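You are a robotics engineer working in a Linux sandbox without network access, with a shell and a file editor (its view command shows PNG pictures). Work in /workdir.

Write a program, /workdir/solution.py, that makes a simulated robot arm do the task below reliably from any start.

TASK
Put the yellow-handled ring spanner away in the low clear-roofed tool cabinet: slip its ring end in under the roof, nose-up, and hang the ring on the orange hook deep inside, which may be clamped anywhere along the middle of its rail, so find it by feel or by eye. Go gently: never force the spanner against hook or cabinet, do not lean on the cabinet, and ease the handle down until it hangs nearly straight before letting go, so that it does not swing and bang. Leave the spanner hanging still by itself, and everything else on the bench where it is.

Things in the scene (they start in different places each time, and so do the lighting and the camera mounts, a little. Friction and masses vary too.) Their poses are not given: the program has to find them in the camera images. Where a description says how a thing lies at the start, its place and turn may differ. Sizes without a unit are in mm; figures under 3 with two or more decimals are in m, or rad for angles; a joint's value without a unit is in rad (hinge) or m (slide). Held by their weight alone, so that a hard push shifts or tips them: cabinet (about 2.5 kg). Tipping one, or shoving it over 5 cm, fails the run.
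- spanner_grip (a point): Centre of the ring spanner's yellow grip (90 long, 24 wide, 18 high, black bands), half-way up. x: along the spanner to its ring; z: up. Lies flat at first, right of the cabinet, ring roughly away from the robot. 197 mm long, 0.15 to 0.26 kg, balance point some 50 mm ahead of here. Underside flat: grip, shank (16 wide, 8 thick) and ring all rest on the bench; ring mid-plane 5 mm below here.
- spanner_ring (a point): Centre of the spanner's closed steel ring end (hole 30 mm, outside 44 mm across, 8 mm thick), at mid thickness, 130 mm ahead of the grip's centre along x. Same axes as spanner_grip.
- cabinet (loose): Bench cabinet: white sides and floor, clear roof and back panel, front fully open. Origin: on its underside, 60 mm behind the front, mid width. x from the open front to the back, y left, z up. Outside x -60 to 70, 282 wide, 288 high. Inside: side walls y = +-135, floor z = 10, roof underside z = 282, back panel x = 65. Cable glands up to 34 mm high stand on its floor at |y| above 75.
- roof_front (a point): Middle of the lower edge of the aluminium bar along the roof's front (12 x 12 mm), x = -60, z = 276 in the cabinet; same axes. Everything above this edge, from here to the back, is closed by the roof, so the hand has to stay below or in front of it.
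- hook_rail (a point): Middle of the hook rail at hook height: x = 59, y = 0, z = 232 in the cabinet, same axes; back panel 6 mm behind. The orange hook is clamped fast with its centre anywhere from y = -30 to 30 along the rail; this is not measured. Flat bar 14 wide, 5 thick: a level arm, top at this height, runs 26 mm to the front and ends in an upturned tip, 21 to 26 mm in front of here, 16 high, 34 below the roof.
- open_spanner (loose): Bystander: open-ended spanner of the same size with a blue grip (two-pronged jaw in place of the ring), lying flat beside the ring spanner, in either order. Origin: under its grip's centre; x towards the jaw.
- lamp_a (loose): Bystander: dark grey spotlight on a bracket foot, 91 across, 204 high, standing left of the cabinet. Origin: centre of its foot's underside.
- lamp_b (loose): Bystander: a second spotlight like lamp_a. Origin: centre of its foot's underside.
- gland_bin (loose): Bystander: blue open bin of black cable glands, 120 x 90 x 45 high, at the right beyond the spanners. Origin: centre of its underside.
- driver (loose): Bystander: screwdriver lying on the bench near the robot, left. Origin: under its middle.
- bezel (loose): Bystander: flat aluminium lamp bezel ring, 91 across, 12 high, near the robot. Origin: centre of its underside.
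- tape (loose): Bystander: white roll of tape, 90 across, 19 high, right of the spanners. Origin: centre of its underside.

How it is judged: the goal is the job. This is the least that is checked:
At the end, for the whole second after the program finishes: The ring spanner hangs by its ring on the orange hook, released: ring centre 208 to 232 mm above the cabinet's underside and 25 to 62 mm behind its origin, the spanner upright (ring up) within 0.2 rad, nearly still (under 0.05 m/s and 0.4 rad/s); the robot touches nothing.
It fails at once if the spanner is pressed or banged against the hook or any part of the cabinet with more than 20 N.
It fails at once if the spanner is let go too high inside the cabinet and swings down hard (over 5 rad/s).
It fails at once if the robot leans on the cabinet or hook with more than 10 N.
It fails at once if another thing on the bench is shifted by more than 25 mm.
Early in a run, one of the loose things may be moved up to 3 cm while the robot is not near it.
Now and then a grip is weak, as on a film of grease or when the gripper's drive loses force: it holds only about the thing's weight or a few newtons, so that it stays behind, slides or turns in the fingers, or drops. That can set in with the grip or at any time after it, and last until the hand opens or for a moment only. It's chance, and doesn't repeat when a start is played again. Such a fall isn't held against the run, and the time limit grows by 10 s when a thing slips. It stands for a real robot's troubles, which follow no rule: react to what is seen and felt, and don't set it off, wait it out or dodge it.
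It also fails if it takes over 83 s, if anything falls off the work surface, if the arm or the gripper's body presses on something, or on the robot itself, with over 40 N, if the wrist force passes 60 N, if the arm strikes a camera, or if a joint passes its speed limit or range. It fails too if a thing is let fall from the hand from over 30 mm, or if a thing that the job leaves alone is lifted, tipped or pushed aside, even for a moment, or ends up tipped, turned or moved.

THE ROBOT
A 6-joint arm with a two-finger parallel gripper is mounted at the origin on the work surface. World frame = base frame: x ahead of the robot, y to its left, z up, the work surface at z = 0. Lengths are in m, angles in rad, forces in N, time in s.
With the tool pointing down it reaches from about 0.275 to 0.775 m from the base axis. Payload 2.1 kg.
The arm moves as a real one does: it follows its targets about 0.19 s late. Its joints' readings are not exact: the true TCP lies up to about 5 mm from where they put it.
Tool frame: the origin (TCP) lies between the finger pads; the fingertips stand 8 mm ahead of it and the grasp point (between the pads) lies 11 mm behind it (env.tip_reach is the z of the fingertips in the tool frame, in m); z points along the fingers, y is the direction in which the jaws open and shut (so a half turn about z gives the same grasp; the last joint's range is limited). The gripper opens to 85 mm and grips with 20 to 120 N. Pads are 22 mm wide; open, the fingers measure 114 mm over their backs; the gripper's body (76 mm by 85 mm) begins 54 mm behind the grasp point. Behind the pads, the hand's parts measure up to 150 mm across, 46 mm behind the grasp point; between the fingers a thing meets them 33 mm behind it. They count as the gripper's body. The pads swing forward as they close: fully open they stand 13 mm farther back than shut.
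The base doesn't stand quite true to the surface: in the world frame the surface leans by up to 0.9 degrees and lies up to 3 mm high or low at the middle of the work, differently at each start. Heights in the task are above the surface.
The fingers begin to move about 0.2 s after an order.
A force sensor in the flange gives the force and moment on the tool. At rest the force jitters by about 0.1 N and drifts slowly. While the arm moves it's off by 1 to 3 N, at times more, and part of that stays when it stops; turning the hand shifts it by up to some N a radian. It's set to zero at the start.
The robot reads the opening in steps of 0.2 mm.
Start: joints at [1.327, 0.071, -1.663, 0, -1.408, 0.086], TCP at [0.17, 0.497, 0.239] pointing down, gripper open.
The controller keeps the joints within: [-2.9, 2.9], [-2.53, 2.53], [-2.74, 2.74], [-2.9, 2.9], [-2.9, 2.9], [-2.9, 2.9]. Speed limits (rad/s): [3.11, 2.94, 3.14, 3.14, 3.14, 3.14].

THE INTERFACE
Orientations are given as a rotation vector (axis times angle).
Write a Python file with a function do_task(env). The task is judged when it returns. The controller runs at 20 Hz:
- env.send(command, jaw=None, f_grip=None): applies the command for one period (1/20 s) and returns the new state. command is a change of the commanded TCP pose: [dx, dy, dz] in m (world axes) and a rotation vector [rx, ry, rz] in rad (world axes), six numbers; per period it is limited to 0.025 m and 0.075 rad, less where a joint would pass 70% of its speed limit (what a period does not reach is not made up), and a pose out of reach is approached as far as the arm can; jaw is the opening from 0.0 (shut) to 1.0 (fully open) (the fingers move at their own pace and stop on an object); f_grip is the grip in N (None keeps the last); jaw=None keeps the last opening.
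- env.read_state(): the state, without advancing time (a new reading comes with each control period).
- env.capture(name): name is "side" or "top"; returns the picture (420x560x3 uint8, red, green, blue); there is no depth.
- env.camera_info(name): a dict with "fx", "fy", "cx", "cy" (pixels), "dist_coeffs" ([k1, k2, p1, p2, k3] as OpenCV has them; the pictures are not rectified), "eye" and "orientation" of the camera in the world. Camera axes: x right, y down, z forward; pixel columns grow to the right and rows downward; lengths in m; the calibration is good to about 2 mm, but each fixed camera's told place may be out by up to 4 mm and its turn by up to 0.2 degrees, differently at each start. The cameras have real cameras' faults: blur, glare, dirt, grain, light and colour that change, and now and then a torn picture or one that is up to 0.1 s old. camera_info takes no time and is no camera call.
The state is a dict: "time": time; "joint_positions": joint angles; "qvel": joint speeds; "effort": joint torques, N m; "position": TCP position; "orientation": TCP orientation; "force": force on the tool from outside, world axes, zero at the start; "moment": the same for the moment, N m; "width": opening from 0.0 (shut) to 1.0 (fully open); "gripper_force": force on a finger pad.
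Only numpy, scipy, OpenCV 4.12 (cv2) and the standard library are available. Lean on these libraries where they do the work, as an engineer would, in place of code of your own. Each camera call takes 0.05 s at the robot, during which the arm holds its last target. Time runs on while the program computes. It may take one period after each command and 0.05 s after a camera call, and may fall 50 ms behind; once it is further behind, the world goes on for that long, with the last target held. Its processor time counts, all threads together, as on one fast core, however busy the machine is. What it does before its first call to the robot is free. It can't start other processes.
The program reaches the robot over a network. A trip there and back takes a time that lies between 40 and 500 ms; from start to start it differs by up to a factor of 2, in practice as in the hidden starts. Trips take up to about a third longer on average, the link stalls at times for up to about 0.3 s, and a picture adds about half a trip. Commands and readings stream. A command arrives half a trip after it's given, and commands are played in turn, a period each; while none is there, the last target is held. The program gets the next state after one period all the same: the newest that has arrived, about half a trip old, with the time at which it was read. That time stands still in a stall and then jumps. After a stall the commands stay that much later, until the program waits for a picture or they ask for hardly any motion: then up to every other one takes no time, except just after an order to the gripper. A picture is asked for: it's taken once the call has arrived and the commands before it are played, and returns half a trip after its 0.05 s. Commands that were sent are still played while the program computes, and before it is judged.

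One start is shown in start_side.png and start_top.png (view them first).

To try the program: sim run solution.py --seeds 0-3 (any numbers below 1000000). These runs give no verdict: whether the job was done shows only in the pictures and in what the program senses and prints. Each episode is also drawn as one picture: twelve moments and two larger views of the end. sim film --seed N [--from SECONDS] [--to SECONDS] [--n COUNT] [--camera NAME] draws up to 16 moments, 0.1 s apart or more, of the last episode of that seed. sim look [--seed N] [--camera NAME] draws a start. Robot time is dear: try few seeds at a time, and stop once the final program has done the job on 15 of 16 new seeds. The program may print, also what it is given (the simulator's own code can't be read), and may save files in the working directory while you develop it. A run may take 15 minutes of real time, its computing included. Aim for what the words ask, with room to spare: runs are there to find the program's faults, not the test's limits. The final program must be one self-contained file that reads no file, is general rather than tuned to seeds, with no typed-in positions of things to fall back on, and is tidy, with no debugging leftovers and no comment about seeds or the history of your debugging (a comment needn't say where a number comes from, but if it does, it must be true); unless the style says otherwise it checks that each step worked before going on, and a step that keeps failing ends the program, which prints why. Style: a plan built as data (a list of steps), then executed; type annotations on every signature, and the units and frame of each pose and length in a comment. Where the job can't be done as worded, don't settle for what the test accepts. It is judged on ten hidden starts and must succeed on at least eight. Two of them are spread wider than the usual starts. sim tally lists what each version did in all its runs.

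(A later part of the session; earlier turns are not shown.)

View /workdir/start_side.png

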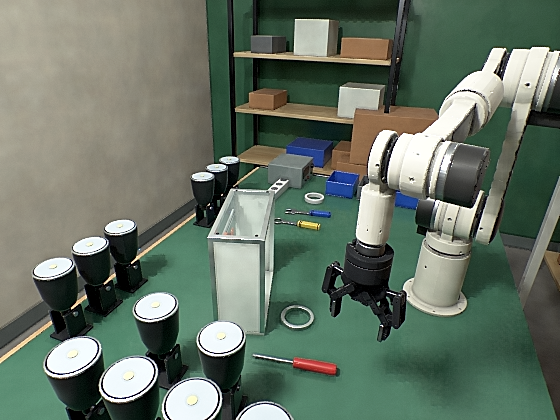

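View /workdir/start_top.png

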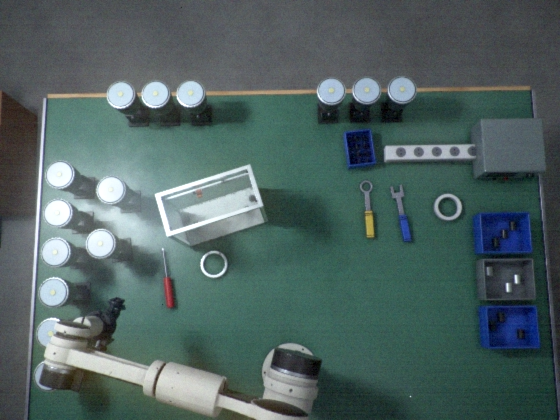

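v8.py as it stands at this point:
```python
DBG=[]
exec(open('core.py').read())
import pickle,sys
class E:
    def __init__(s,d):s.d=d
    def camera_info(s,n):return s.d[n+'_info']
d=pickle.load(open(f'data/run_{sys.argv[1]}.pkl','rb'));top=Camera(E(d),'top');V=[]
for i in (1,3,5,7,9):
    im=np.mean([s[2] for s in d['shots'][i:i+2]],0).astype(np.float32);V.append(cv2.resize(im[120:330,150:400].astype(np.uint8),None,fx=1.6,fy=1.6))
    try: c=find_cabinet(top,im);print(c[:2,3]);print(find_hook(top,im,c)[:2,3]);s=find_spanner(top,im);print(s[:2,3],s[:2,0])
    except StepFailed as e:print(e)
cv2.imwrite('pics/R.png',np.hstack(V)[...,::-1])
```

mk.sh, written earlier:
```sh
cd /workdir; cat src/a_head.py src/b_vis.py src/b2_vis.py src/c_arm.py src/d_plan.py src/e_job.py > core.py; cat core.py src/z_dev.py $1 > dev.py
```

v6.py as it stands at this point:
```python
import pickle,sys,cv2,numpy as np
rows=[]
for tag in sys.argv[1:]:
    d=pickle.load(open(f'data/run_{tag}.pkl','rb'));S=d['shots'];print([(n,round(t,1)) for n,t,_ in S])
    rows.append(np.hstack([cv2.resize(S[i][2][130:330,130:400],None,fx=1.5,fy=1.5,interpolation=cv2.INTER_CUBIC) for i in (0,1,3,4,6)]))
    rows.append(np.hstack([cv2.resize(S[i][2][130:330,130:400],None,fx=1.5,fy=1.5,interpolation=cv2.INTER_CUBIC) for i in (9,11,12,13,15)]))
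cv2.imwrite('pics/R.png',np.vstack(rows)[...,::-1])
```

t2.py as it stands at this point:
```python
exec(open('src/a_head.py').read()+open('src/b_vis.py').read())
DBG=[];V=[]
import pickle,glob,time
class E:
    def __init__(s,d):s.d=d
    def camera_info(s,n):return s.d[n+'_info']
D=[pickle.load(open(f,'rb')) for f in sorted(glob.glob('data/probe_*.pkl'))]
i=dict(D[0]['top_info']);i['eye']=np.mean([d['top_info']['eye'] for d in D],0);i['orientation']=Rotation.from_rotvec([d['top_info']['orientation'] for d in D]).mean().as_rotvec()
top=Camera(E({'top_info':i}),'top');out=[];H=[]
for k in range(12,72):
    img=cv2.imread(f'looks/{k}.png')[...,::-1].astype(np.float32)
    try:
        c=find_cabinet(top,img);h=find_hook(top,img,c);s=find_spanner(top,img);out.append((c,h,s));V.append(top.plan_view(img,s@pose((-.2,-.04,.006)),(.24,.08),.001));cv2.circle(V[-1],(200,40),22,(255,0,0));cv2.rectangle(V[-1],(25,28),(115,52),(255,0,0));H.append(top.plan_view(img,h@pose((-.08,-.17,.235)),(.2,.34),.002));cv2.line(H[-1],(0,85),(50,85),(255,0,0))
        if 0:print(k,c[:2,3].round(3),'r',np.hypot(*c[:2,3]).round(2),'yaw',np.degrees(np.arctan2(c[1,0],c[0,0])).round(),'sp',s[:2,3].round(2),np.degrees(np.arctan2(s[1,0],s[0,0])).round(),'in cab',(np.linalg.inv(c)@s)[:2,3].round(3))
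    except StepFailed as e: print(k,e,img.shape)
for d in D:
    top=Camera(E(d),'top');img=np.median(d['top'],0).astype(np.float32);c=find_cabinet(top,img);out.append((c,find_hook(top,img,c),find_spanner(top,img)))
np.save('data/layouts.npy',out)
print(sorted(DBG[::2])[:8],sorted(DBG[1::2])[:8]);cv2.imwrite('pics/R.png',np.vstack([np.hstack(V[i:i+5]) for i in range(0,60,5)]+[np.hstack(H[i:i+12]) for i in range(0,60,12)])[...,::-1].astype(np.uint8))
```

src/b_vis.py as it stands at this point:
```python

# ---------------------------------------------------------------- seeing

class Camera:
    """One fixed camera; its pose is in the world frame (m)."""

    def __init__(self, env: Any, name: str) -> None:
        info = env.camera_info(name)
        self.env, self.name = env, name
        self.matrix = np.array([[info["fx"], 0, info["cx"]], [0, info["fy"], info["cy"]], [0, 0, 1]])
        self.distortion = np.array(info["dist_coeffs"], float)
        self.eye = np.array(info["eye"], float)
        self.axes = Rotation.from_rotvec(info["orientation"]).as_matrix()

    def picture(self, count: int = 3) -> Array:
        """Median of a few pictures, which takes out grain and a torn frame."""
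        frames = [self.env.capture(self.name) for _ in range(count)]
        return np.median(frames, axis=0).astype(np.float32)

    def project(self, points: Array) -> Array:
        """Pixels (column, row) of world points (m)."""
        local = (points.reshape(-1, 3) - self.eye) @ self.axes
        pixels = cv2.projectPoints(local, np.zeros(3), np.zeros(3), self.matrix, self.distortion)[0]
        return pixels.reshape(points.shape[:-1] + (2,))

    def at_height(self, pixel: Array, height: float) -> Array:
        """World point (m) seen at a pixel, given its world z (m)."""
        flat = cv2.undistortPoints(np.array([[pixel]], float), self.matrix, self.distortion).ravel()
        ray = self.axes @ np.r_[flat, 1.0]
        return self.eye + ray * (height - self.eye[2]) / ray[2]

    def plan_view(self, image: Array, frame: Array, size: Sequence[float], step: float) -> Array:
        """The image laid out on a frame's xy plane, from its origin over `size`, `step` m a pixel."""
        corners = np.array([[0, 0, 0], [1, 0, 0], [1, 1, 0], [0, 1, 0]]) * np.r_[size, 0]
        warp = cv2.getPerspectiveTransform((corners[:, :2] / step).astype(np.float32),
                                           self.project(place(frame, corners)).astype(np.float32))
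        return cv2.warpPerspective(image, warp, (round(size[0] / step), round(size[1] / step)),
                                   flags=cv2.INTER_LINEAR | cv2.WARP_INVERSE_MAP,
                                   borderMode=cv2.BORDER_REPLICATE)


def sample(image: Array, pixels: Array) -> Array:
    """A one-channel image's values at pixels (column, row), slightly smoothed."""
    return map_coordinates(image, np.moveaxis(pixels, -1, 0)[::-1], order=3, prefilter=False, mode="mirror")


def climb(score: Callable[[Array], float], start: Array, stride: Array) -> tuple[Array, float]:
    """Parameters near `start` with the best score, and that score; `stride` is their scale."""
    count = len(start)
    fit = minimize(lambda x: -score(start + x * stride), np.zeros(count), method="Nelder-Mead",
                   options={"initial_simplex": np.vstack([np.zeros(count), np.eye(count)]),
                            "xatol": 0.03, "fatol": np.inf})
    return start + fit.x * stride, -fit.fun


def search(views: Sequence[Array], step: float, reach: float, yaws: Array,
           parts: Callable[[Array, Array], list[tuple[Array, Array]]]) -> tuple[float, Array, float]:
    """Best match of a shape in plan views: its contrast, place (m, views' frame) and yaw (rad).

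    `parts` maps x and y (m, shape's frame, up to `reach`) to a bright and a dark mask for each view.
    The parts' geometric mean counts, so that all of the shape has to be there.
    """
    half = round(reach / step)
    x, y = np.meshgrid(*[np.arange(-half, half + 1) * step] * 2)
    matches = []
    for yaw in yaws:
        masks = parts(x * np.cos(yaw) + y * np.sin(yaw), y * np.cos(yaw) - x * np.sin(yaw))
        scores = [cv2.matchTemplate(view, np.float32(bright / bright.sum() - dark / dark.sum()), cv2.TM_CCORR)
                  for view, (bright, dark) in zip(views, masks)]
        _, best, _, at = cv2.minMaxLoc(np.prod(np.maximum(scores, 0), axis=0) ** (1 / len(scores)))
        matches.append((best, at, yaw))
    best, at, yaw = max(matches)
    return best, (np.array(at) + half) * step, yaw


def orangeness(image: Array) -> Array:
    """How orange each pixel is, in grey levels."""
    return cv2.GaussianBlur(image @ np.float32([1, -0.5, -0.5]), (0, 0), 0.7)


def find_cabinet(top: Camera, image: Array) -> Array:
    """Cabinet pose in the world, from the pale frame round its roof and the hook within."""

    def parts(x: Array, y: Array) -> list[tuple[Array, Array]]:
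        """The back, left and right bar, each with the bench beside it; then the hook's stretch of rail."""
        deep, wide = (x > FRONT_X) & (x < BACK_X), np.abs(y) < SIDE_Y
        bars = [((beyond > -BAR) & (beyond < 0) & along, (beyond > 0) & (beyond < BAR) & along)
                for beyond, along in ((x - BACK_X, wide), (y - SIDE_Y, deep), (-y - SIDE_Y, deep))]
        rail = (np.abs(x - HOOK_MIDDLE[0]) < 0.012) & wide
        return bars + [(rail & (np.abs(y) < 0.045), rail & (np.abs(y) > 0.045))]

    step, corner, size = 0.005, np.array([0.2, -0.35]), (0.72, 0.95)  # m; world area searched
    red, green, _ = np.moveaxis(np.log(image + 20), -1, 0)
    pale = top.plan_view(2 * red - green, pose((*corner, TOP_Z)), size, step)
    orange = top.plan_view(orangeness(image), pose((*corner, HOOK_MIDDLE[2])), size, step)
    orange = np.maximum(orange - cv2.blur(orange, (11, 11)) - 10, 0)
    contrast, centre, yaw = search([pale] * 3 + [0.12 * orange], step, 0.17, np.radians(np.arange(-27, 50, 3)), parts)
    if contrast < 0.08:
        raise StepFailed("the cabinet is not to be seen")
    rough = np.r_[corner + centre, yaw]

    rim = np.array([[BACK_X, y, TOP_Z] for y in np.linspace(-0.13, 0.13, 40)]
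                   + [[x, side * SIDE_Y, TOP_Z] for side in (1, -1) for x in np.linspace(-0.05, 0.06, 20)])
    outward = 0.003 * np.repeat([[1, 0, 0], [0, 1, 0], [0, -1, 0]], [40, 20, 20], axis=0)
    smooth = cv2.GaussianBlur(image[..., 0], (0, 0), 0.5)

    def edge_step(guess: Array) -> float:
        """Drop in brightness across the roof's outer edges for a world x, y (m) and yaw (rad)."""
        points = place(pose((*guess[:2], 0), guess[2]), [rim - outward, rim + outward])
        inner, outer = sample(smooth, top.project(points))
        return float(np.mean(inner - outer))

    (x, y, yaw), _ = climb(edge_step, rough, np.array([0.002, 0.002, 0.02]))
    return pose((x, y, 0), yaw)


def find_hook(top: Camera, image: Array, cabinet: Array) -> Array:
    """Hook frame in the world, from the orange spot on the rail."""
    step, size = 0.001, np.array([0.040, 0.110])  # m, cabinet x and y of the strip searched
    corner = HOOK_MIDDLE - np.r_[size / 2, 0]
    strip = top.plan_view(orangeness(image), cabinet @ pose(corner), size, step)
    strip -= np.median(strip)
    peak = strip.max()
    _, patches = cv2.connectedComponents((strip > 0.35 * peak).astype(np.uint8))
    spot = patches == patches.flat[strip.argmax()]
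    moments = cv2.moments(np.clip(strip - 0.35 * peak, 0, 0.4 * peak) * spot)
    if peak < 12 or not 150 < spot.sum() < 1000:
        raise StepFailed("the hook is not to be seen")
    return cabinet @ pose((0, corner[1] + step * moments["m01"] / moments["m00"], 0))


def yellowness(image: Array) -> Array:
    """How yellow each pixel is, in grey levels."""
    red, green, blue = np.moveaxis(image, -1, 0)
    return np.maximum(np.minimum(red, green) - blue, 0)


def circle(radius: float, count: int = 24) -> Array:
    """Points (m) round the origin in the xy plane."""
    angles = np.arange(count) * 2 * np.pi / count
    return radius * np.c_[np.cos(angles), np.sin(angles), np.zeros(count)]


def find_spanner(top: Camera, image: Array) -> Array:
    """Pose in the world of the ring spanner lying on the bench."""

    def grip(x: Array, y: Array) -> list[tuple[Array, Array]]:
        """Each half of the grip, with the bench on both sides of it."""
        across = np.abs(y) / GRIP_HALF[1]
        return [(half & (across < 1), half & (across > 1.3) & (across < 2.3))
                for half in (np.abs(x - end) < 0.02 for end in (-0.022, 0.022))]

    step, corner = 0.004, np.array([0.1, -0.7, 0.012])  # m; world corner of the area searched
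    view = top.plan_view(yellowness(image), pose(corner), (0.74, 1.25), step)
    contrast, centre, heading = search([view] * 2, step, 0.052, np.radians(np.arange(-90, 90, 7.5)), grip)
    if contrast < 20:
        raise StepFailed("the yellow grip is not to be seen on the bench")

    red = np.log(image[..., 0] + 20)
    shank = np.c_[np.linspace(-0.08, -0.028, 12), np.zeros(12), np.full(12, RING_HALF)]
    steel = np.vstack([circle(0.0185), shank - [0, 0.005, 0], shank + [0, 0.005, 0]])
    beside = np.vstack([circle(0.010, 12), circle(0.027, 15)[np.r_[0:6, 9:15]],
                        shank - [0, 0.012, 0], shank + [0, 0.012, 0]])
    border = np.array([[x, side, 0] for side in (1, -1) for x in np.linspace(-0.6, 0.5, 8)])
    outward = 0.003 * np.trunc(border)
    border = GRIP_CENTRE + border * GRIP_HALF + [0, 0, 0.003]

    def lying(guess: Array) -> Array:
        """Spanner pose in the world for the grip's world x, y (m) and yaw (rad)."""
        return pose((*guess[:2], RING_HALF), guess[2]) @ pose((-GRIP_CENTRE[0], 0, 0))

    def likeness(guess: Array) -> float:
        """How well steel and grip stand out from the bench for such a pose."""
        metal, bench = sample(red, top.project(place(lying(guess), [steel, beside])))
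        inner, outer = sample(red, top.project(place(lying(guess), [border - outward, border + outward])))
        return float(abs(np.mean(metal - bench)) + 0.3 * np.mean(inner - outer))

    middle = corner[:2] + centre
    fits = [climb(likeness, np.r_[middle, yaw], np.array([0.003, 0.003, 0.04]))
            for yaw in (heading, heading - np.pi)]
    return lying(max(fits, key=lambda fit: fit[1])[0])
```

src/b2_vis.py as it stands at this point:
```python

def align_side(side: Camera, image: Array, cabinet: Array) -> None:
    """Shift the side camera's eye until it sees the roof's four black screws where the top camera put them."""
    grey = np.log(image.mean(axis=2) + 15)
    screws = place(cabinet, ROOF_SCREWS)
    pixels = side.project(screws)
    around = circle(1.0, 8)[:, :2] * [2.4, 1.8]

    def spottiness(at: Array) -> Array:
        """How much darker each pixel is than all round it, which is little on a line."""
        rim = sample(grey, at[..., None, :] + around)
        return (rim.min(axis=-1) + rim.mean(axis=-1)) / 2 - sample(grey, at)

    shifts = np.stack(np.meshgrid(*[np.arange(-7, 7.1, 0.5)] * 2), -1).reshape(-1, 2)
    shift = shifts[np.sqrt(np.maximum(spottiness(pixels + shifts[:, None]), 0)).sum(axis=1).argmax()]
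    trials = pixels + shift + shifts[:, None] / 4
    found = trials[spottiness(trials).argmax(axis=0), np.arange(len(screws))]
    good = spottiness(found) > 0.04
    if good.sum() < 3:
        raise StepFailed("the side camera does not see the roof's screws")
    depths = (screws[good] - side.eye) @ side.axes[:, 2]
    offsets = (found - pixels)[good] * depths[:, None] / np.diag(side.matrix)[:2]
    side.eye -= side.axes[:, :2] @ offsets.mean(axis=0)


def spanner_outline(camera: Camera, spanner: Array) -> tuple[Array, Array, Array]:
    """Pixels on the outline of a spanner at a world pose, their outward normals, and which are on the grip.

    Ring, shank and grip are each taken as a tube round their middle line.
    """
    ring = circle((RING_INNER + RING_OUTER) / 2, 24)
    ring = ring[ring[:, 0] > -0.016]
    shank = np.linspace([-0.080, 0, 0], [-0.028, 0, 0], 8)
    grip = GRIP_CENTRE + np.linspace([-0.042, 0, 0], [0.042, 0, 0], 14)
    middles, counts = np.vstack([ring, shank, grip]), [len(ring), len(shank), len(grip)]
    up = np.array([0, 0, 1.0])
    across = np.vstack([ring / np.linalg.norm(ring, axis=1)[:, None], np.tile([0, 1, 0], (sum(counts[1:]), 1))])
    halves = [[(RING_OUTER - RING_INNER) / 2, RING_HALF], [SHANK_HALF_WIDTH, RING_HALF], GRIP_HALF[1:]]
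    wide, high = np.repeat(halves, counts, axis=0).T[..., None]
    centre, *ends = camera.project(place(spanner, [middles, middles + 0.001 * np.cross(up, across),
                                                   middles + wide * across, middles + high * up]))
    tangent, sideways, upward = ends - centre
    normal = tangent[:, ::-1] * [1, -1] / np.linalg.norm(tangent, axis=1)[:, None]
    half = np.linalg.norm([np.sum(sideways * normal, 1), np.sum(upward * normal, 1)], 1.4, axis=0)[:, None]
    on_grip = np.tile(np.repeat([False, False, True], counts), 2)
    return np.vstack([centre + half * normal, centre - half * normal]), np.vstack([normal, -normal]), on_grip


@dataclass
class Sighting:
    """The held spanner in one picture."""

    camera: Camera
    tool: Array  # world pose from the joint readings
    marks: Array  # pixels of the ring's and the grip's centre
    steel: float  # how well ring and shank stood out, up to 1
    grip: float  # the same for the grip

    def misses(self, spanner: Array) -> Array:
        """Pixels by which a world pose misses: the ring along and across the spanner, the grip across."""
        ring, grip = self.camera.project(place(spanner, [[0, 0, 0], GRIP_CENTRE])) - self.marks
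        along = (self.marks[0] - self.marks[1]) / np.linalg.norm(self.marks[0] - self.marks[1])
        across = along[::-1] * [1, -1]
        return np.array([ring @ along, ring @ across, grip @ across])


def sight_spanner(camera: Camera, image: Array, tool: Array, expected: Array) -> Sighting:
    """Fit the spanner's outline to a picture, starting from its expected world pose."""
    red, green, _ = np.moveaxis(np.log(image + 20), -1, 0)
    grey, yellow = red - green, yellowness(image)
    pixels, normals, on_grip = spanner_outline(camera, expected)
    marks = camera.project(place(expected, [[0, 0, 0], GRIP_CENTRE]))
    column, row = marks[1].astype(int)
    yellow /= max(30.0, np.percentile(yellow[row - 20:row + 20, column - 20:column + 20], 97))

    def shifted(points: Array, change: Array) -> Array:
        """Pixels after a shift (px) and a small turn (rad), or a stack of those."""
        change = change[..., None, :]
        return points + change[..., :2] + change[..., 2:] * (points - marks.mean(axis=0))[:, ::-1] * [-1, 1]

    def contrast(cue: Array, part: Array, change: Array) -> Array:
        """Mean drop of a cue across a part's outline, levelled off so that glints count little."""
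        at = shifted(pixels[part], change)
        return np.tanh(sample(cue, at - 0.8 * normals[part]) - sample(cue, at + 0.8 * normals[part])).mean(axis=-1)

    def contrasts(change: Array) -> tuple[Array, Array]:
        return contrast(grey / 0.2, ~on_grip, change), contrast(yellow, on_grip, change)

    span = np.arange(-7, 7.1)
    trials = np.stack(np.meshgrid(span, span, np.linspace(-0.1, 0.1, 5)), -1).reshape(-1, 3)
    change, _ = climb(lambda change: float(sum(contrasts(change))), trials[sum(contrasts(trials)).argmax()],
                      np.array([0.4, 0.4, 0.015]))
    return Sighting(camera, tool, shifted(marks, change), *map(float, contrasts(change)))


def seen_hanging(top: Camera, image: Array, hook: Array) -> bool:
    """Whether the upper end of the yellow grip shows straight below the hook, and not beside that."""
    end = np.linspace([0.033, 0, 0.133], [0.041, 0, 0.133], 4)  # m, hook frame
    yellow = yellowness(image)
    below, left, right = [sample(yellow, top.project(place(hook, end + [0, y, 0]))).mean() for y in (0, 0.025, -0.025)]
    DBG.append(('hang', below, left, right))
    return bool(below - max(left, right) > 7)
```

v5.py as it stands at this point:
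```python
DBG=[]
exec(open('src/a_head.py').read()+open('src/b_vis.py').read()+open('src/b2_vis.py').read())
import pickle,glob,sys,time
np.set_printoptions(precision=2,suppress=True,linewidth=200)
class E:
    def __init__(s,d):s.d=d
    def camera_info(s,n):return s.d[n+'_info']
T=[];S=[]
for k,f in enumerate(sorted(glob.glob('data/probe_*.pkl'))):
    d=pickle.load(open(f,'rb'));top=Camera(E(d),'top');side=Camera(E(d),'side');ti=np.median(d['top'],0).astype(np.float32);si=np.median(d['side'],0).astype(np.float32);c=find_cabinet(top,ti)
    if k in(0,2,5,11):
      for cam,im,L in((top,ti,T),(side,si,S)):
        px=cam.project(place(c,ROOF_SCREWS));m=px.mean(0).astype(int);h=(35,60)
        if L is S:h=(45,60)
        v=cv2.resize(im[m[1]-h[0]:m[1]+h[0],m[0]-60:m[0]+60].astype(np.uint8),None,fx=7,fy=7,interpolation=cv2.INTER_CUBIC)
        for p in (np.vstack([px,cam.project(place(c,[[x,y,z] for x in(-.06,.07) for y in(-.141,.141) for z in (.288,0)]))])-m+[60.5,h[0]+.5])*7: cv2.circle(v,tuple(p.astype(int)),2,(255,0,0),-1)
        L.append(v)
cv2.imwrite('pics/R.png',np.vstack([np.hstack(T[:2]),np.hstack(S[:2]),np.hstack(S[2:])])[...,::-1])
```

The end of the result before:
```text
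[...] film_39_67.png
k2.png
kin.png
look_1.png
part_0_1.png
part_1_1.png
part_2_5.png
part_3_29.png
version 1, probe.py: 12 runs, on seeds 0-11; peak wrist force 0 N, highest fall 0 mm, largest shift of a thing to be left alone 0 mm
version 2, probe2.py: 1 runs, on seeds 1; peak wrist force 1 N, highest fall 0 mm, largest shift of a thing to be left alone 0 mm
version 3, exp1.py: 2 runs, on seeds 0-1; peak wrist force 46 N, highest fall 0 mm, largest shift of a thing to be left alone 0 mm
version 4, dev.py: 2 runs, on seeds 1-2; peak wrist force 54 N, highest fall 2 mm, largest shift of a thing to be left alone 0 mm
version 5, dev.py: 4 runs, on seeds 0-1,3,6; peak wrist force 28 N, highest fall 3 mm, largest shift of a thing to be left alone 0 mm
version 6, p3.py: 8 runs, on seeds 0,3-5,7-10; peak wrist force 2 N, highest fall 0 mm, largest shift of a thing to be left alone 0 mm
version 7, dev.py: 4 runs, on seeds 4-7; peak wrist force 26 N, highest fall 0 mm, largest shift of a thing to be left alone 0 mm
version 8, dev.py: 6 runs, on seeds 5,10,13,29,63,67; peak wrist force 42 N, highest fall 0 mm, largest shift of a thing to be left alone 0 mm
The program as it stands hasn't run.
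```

```bash
cd /workdir && cat > v9.py <<'E'
DBG=[]
exec(open('core.py').read())
import pickle,sys,glob
class E:
    def __init__(s,d):s.d=d
    def camera_info(s,n):return s.d[n+'_info']
rows=[]
def nrm(a): 
    lo,hi=np.percentile(a,[1,99]);return np.repeat(np.clip((a-lo)/(hi-lo)*255,0,255)[...,None],3,2)
for f in sorted(glob.glob('data/run_*.pkl')):
    d=pickle.load(open(f,'rb'))
    if 'top_info' not in d: continue
    top=Camera(E(d),'top');sh=[s for s in d['shots'] if s[0]=='top']
    im=np.mean([s[2] for s in sh[3:5]],0).astype(np.float32)
    try:s=find_spanner(top,im)
    except StepFailed as e: print(f,e);continue
    if '24742' in f: s=pose((.598,-.159,.004),np.radians(-17))
    v=top.plan_view(im,s@pose((-.2,-.05,.002)),(.25,.1),.001)
    r,g,b=np.moveaxis(np.log(v+20),-1,0)
    rows.append(np.hstack([v,nrm(r),nrm(r-g),nrm(yellowness(v)),nrm(b-g)]));print(f)
cv2.imwrite('pics/R.png',np.vstack(rows)[...,::-1].astype(np.uint8))
E
sh mk.sh; python3 v9.py
```

View /workdir/pics/R.png

```text
data/run_20072.pkl
data/run_21070.pkl
data/run_21837.pkl
data/run_22482.pkl
data/run_22998.pkl
data/run_23158.pkl
data/run_23590.pkl
data/run_24229.pkl
data/run_24742.pkl
data/run_26076.pkl
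data/run_26421.pkl
data/run_26856.pkl
data/run_27118.pkl
```

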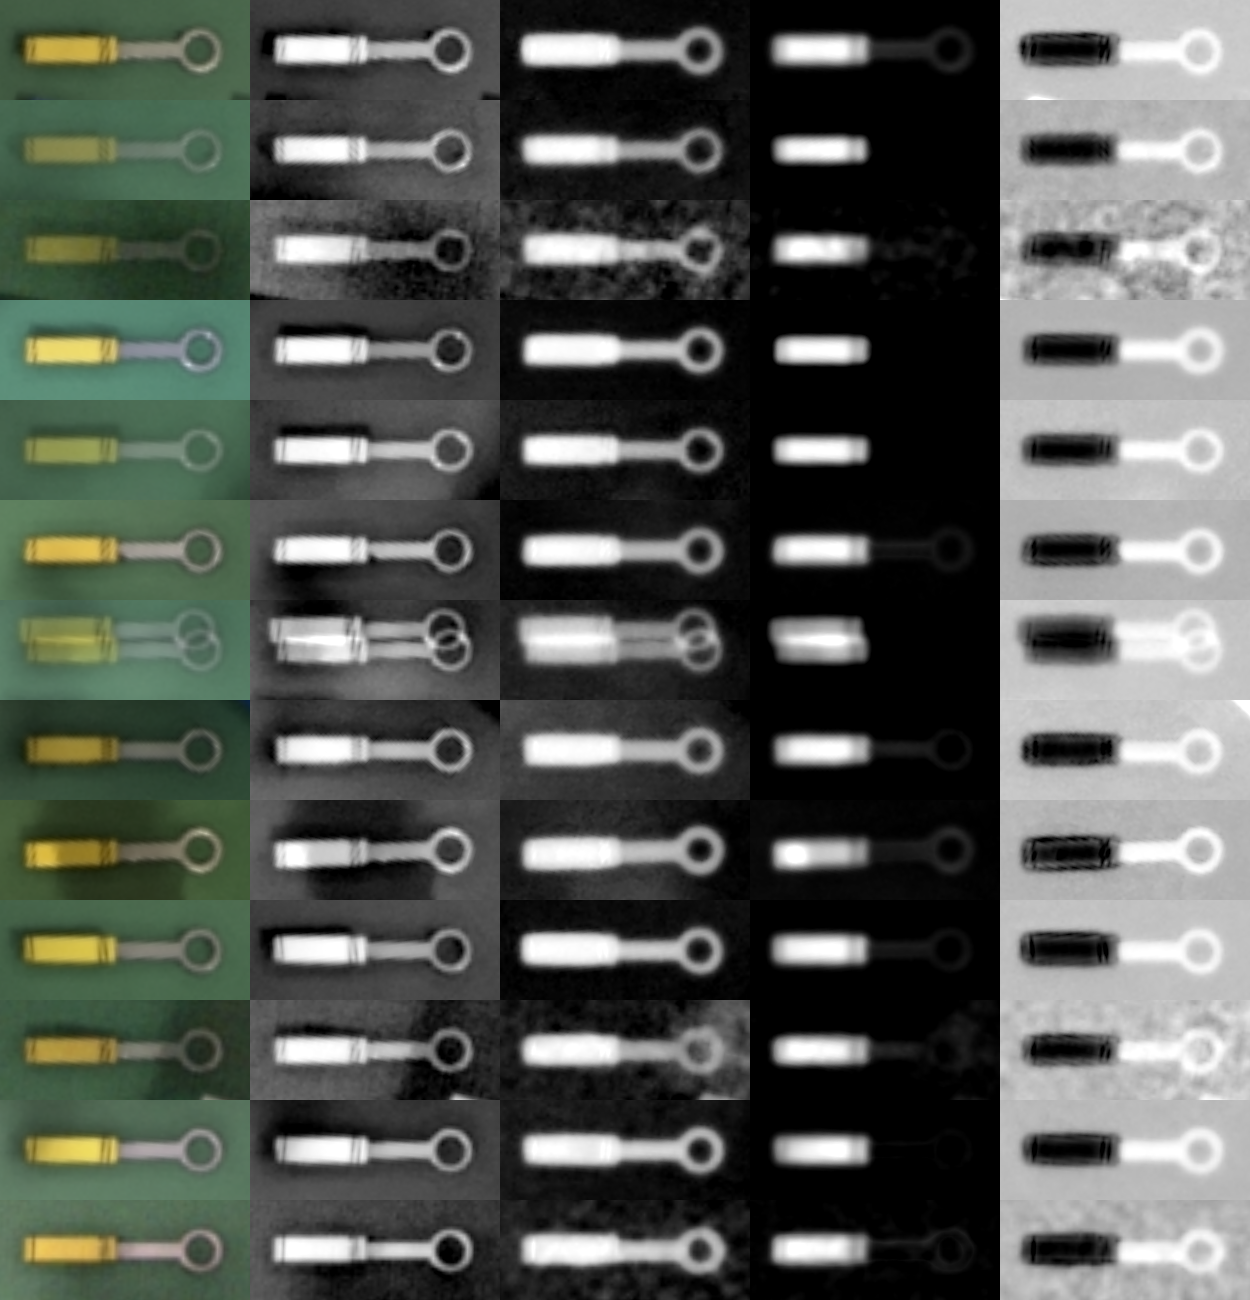

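```bash
cd /workdir && cp data/layouts.npy data/layouts_old.npy && python3 - <<'E'
s=open('src/b_vis.py').read()
a=s.index('    red = np.log(image[..., 0] + 20)\n    shank');b=s.index('def align_side') if 'def align_side' in s else len(s)
new='''    # Points (m, about the grip's centre) on the steel and the grip, each paired with one on the bench beside it.
    shank = np.c_[np.linspace(-0.075, -0.028, 8), np.zeros(8), np.zeros(8)]
    handle = GRIP_CENTRE + np.linspace([-0.03, 0, 0], [0.03, 0, 0], 4)
    ring, sideways = circle(1.0, 16)[np.r_[0:7, 10:16]], np.array([0, 1.0, 0])
    pairs = [(0.0185 * ring, 0.009 * ring), (0.0185 * ring, 0.028 * ring)]
    pairs += [(line + side * (half - 0.004) * sideways, line + side * (half + 0.004) * sideways)
              for line, half in ((shank, SHANK_HALF_WIDTH), (handle, GRIP_HALF[1])) for side in (1, -1)]
    pairs = np.concatenate(pairs, axis=1) - [GRIP_CENTRE[0], 0, 0]
    ungreen = greenlessness(image)

    def likeness(guess: Array) -> Array:
        """How well the spanner stands out for the grip's world x, y (m) and yaw (rad), or a stack of those."""
        x, y, yaw = guess.T[..., None, None]
        along, across, up = np.moveaxis(pairs, -1, 0)
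        points = np.broadcast_arrays(x + along * np.cos(yaw) - across * np.sin(yaw),
                                     y + along * np.sin(yaw) + across * np.cos(yaw), up + RING_HALF)
        inner, outer = np.moveaxis(sample(ungreen, top.project(np.stack(points, -1))), -2, 0)
        return np.tanh((inner - outer) / 0.3).mean(axis=-1)

    slides = np.mgrid[-0.015:0.016:0.005, -0.003:0.004:0.003].reshape(2, -1).T @ pose(yaw=heading)[:2, :2].T
    yaws = heading + np.add.outer([0, -np.pi], np.linspace(-0.2, 0.2, 11)).ravel()
    trials = np.array([[*(corner[:2] + centre + slide), yaw] for slide in slides for yaw in yaws])
    (x, y, yaw), score = climb(likeness, trials[likeness(trials).argmax()], np.array([0.002, 0.002, 0.015]))
    DBG.append(('spanner', round(float(score), 2)))
    if score < 0.1:
        raise StepFailed("the ring spanner's steel end is not to be seen")
    return pose((x, y, RING_HALF), yaw) @ pose((-GRIP_CENTRE[0], 0, 0))


'''
s=s[:a]+new+s[b:]
s=s.replace('''def circle(radius''','''def greenlessness(image: Array) -> Array:
    """Log ratio of red to green, in which steel and grip stand out from the bench even in shadow."""
    return np.log((image[..., 0] + 20) / (image[..., 1] + 20))


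def circle(radius''')
open('src/b_vis.py','w').write(s.rstrip('\n')+'\n')
s=open('src/b2_vis.py').read()
s=s.replace('''    red, green, _ = np.moveaxis(np.log(image + 20), -1, 0)
    grey, yellow = red - green, yellowness(image)''','''    grey, yellow = greenlessness(image), yellowness(image)''')
open('src/b2_vis.py','w').write(s)
E
head -5 src/b2_vis.py; sh mk.sh; sed -i 's/^print(sorted(DBG.*\[:8\]);/print(sorted(d[1] for d in DBG));/' t2.py; time OMP_NUM_THREADS=1 python3 t2.py; python3 v8.py 24742; python3 - <<'E'
import numpy as np
a=np.load('/workdir/data/layouts.npy')[:,2];b=np.load('/workdir/data/layouts_old.npy')[:,2]
d=np.linalg.inv(b)@a
np.set_printoptions(precision=1,suppress=True,linewidth=200)
print(d[:,0,3]*1e3,d[:,1,3]*1e3,np.degrees(d[:,1,0]),sep='\n')
E
```

```text

def align_side(side: Camera, image: Array, cabinet: Array) -> None:
    """Shift the side camera's eye until it sees the roof's four black screws where the top camera put them."""
    grey = np.log(image.mean(axis=2) + 15)
    screws = place(cabinet, ROOF_SCREWS)
[0.33, 0.33, 0.35, 0.35, 0.35, 0.36, 0.37, 0.37, 0.37, 0.38, 0.42, 0.42, 0.43, 0.43, 0.43, 0.44, 0.44, 0.46, 0.47, 0.47, 0.48, 0.49, 0.49, 0.49, 0.49, 0.49, 0.49, 0.5, 0.51, 0.51, 0.52, 0.52, 0.52, 0.52, 0.53, 0.53, 0.53, 0.53, 0.54, 0.54, 0.54, 0.54, 0.55, 0.55, 0.55, 0.56, 0.56, 0.56, 0.56, 0.56, 0.57, 0.57, 0.57, 0.57, 0.57, 0.58, 0.58, 0.58, 0.58, 0.59, 0.59, 0.59, 0.6, 0.61, 0.62, 0.62, 0.62, 0.62, 0.63, 0.63, 0.64, 0.66]
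[0.54230939 0.0843618 ]
[0.5445233  0.06152732]
[ 0.59752043 -0.15916798] [ 0.94819352 -0.31769334]
[0.54229245 0.08435249]
[0.54451537 0.06148231]
[ 0.59761482 -0.15918991] [ 0.94829802 -0.31738126]
[0.54232109 0.08434397]
[0.54453255 0.0615101 ]
[ 0.59759829 -0.15913186] [ 0.94848573 -0.31681986]
[0.54229559 0.08434311]
[0.54451285 0.06151557]
[ 0.59741467 -0.1592135 ] [ 0.9481607  -0.31779127]
[0.54228376 0.08436541]
[0.54449839 0.0615226 ]
[ 0.59745947 -0.15912028] [ 0.94834209 -0.31724955]
[ 0.  -1.2 -0.4 -0.7 -0.3  0.  -0.  -0.2  0.1 -1.  -0.6 -1.  -0.5 -2.1 -0.4 -2.1 -1.5 -0.6 -0.4 -0.7 -0.6 -0.2 -3.2 -0.5 -1.1 -0.2 -1.2  0.1 -0.4 -1.4 -1.7  0.  -0.7  0.1 -0.6 -0.2 -0.6 -0.9 -0.2
 -0.5 -0.  -0.2 -0.6 -0.4 -0.6 -0.1 -0.5 -1.1 -0.1 -1.  -0.3 -0.9 -0.4 -0.3  0.2 -0.2  0.3 -0.9 -0.6 -0.3 -0.1 -0.1 -0.1 -0.7 -0.7 -0.2 -0.2 -1.3  0.1 -0.2  0.2 -0.5]
[ 0.4 -0.2  0.4  0.5  1.1  0.2  0.   0.7 -0.1 -0.1 -0.3  0.2 -0.4  0.5  0.3 -0.3  0.1  0.   0.3 -0.5 -0.3 -0.   1.1 -0.2 -0.1  0.   0.6 -0.2 -0.1 -0.1 -0.1  0.2 -0.2 -0.3  0.2 -0.  -0.3 -0.1  0.2
 -0.3  0.4  0.2  0.1 -0.1 -0.   0.1  0.1 -0.3  0.1 -0.1 -0.1 -0.2 -0.7  0.6 -0.   0.1  0.2  0.5  0.4 -0.  -0.1 -0.3  0.  -0.4 -0.6 -0.2 -0.2 -0.3 -0.1 -0.1 -0.3  0.1]
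[-0.5  0.1  0.1  0.  -0.1  0.4  0.1 -0.2 -0.1  0.1  0.2  0.   0.2  0.   0.2 -0.1  0.3  0.  -0.1 -0.1  0.1  0.2  0.2 -0.2 -0.1  0.2 -0.1 -0.1  0.2  0.1  0.   0.2  0.2 -0.   0.   0.3  0.1  0.3 -0.1
  0.5 -0.  -0.3 -0.1 -0.1 -0.7  0.1  0.2 -0.  -0.4  0.1 -0.1  0.1  0.4  0.2  0.   0.2 -0.1 -0.  -0.1  0.4  0.1 -0.  -0.1 -0.   0.   0.2 -0.1  0.1 -0.4  0.2  0.2  0. ]

real	0m20.850s
user	0m15.079s
sys	0m3.841s
```

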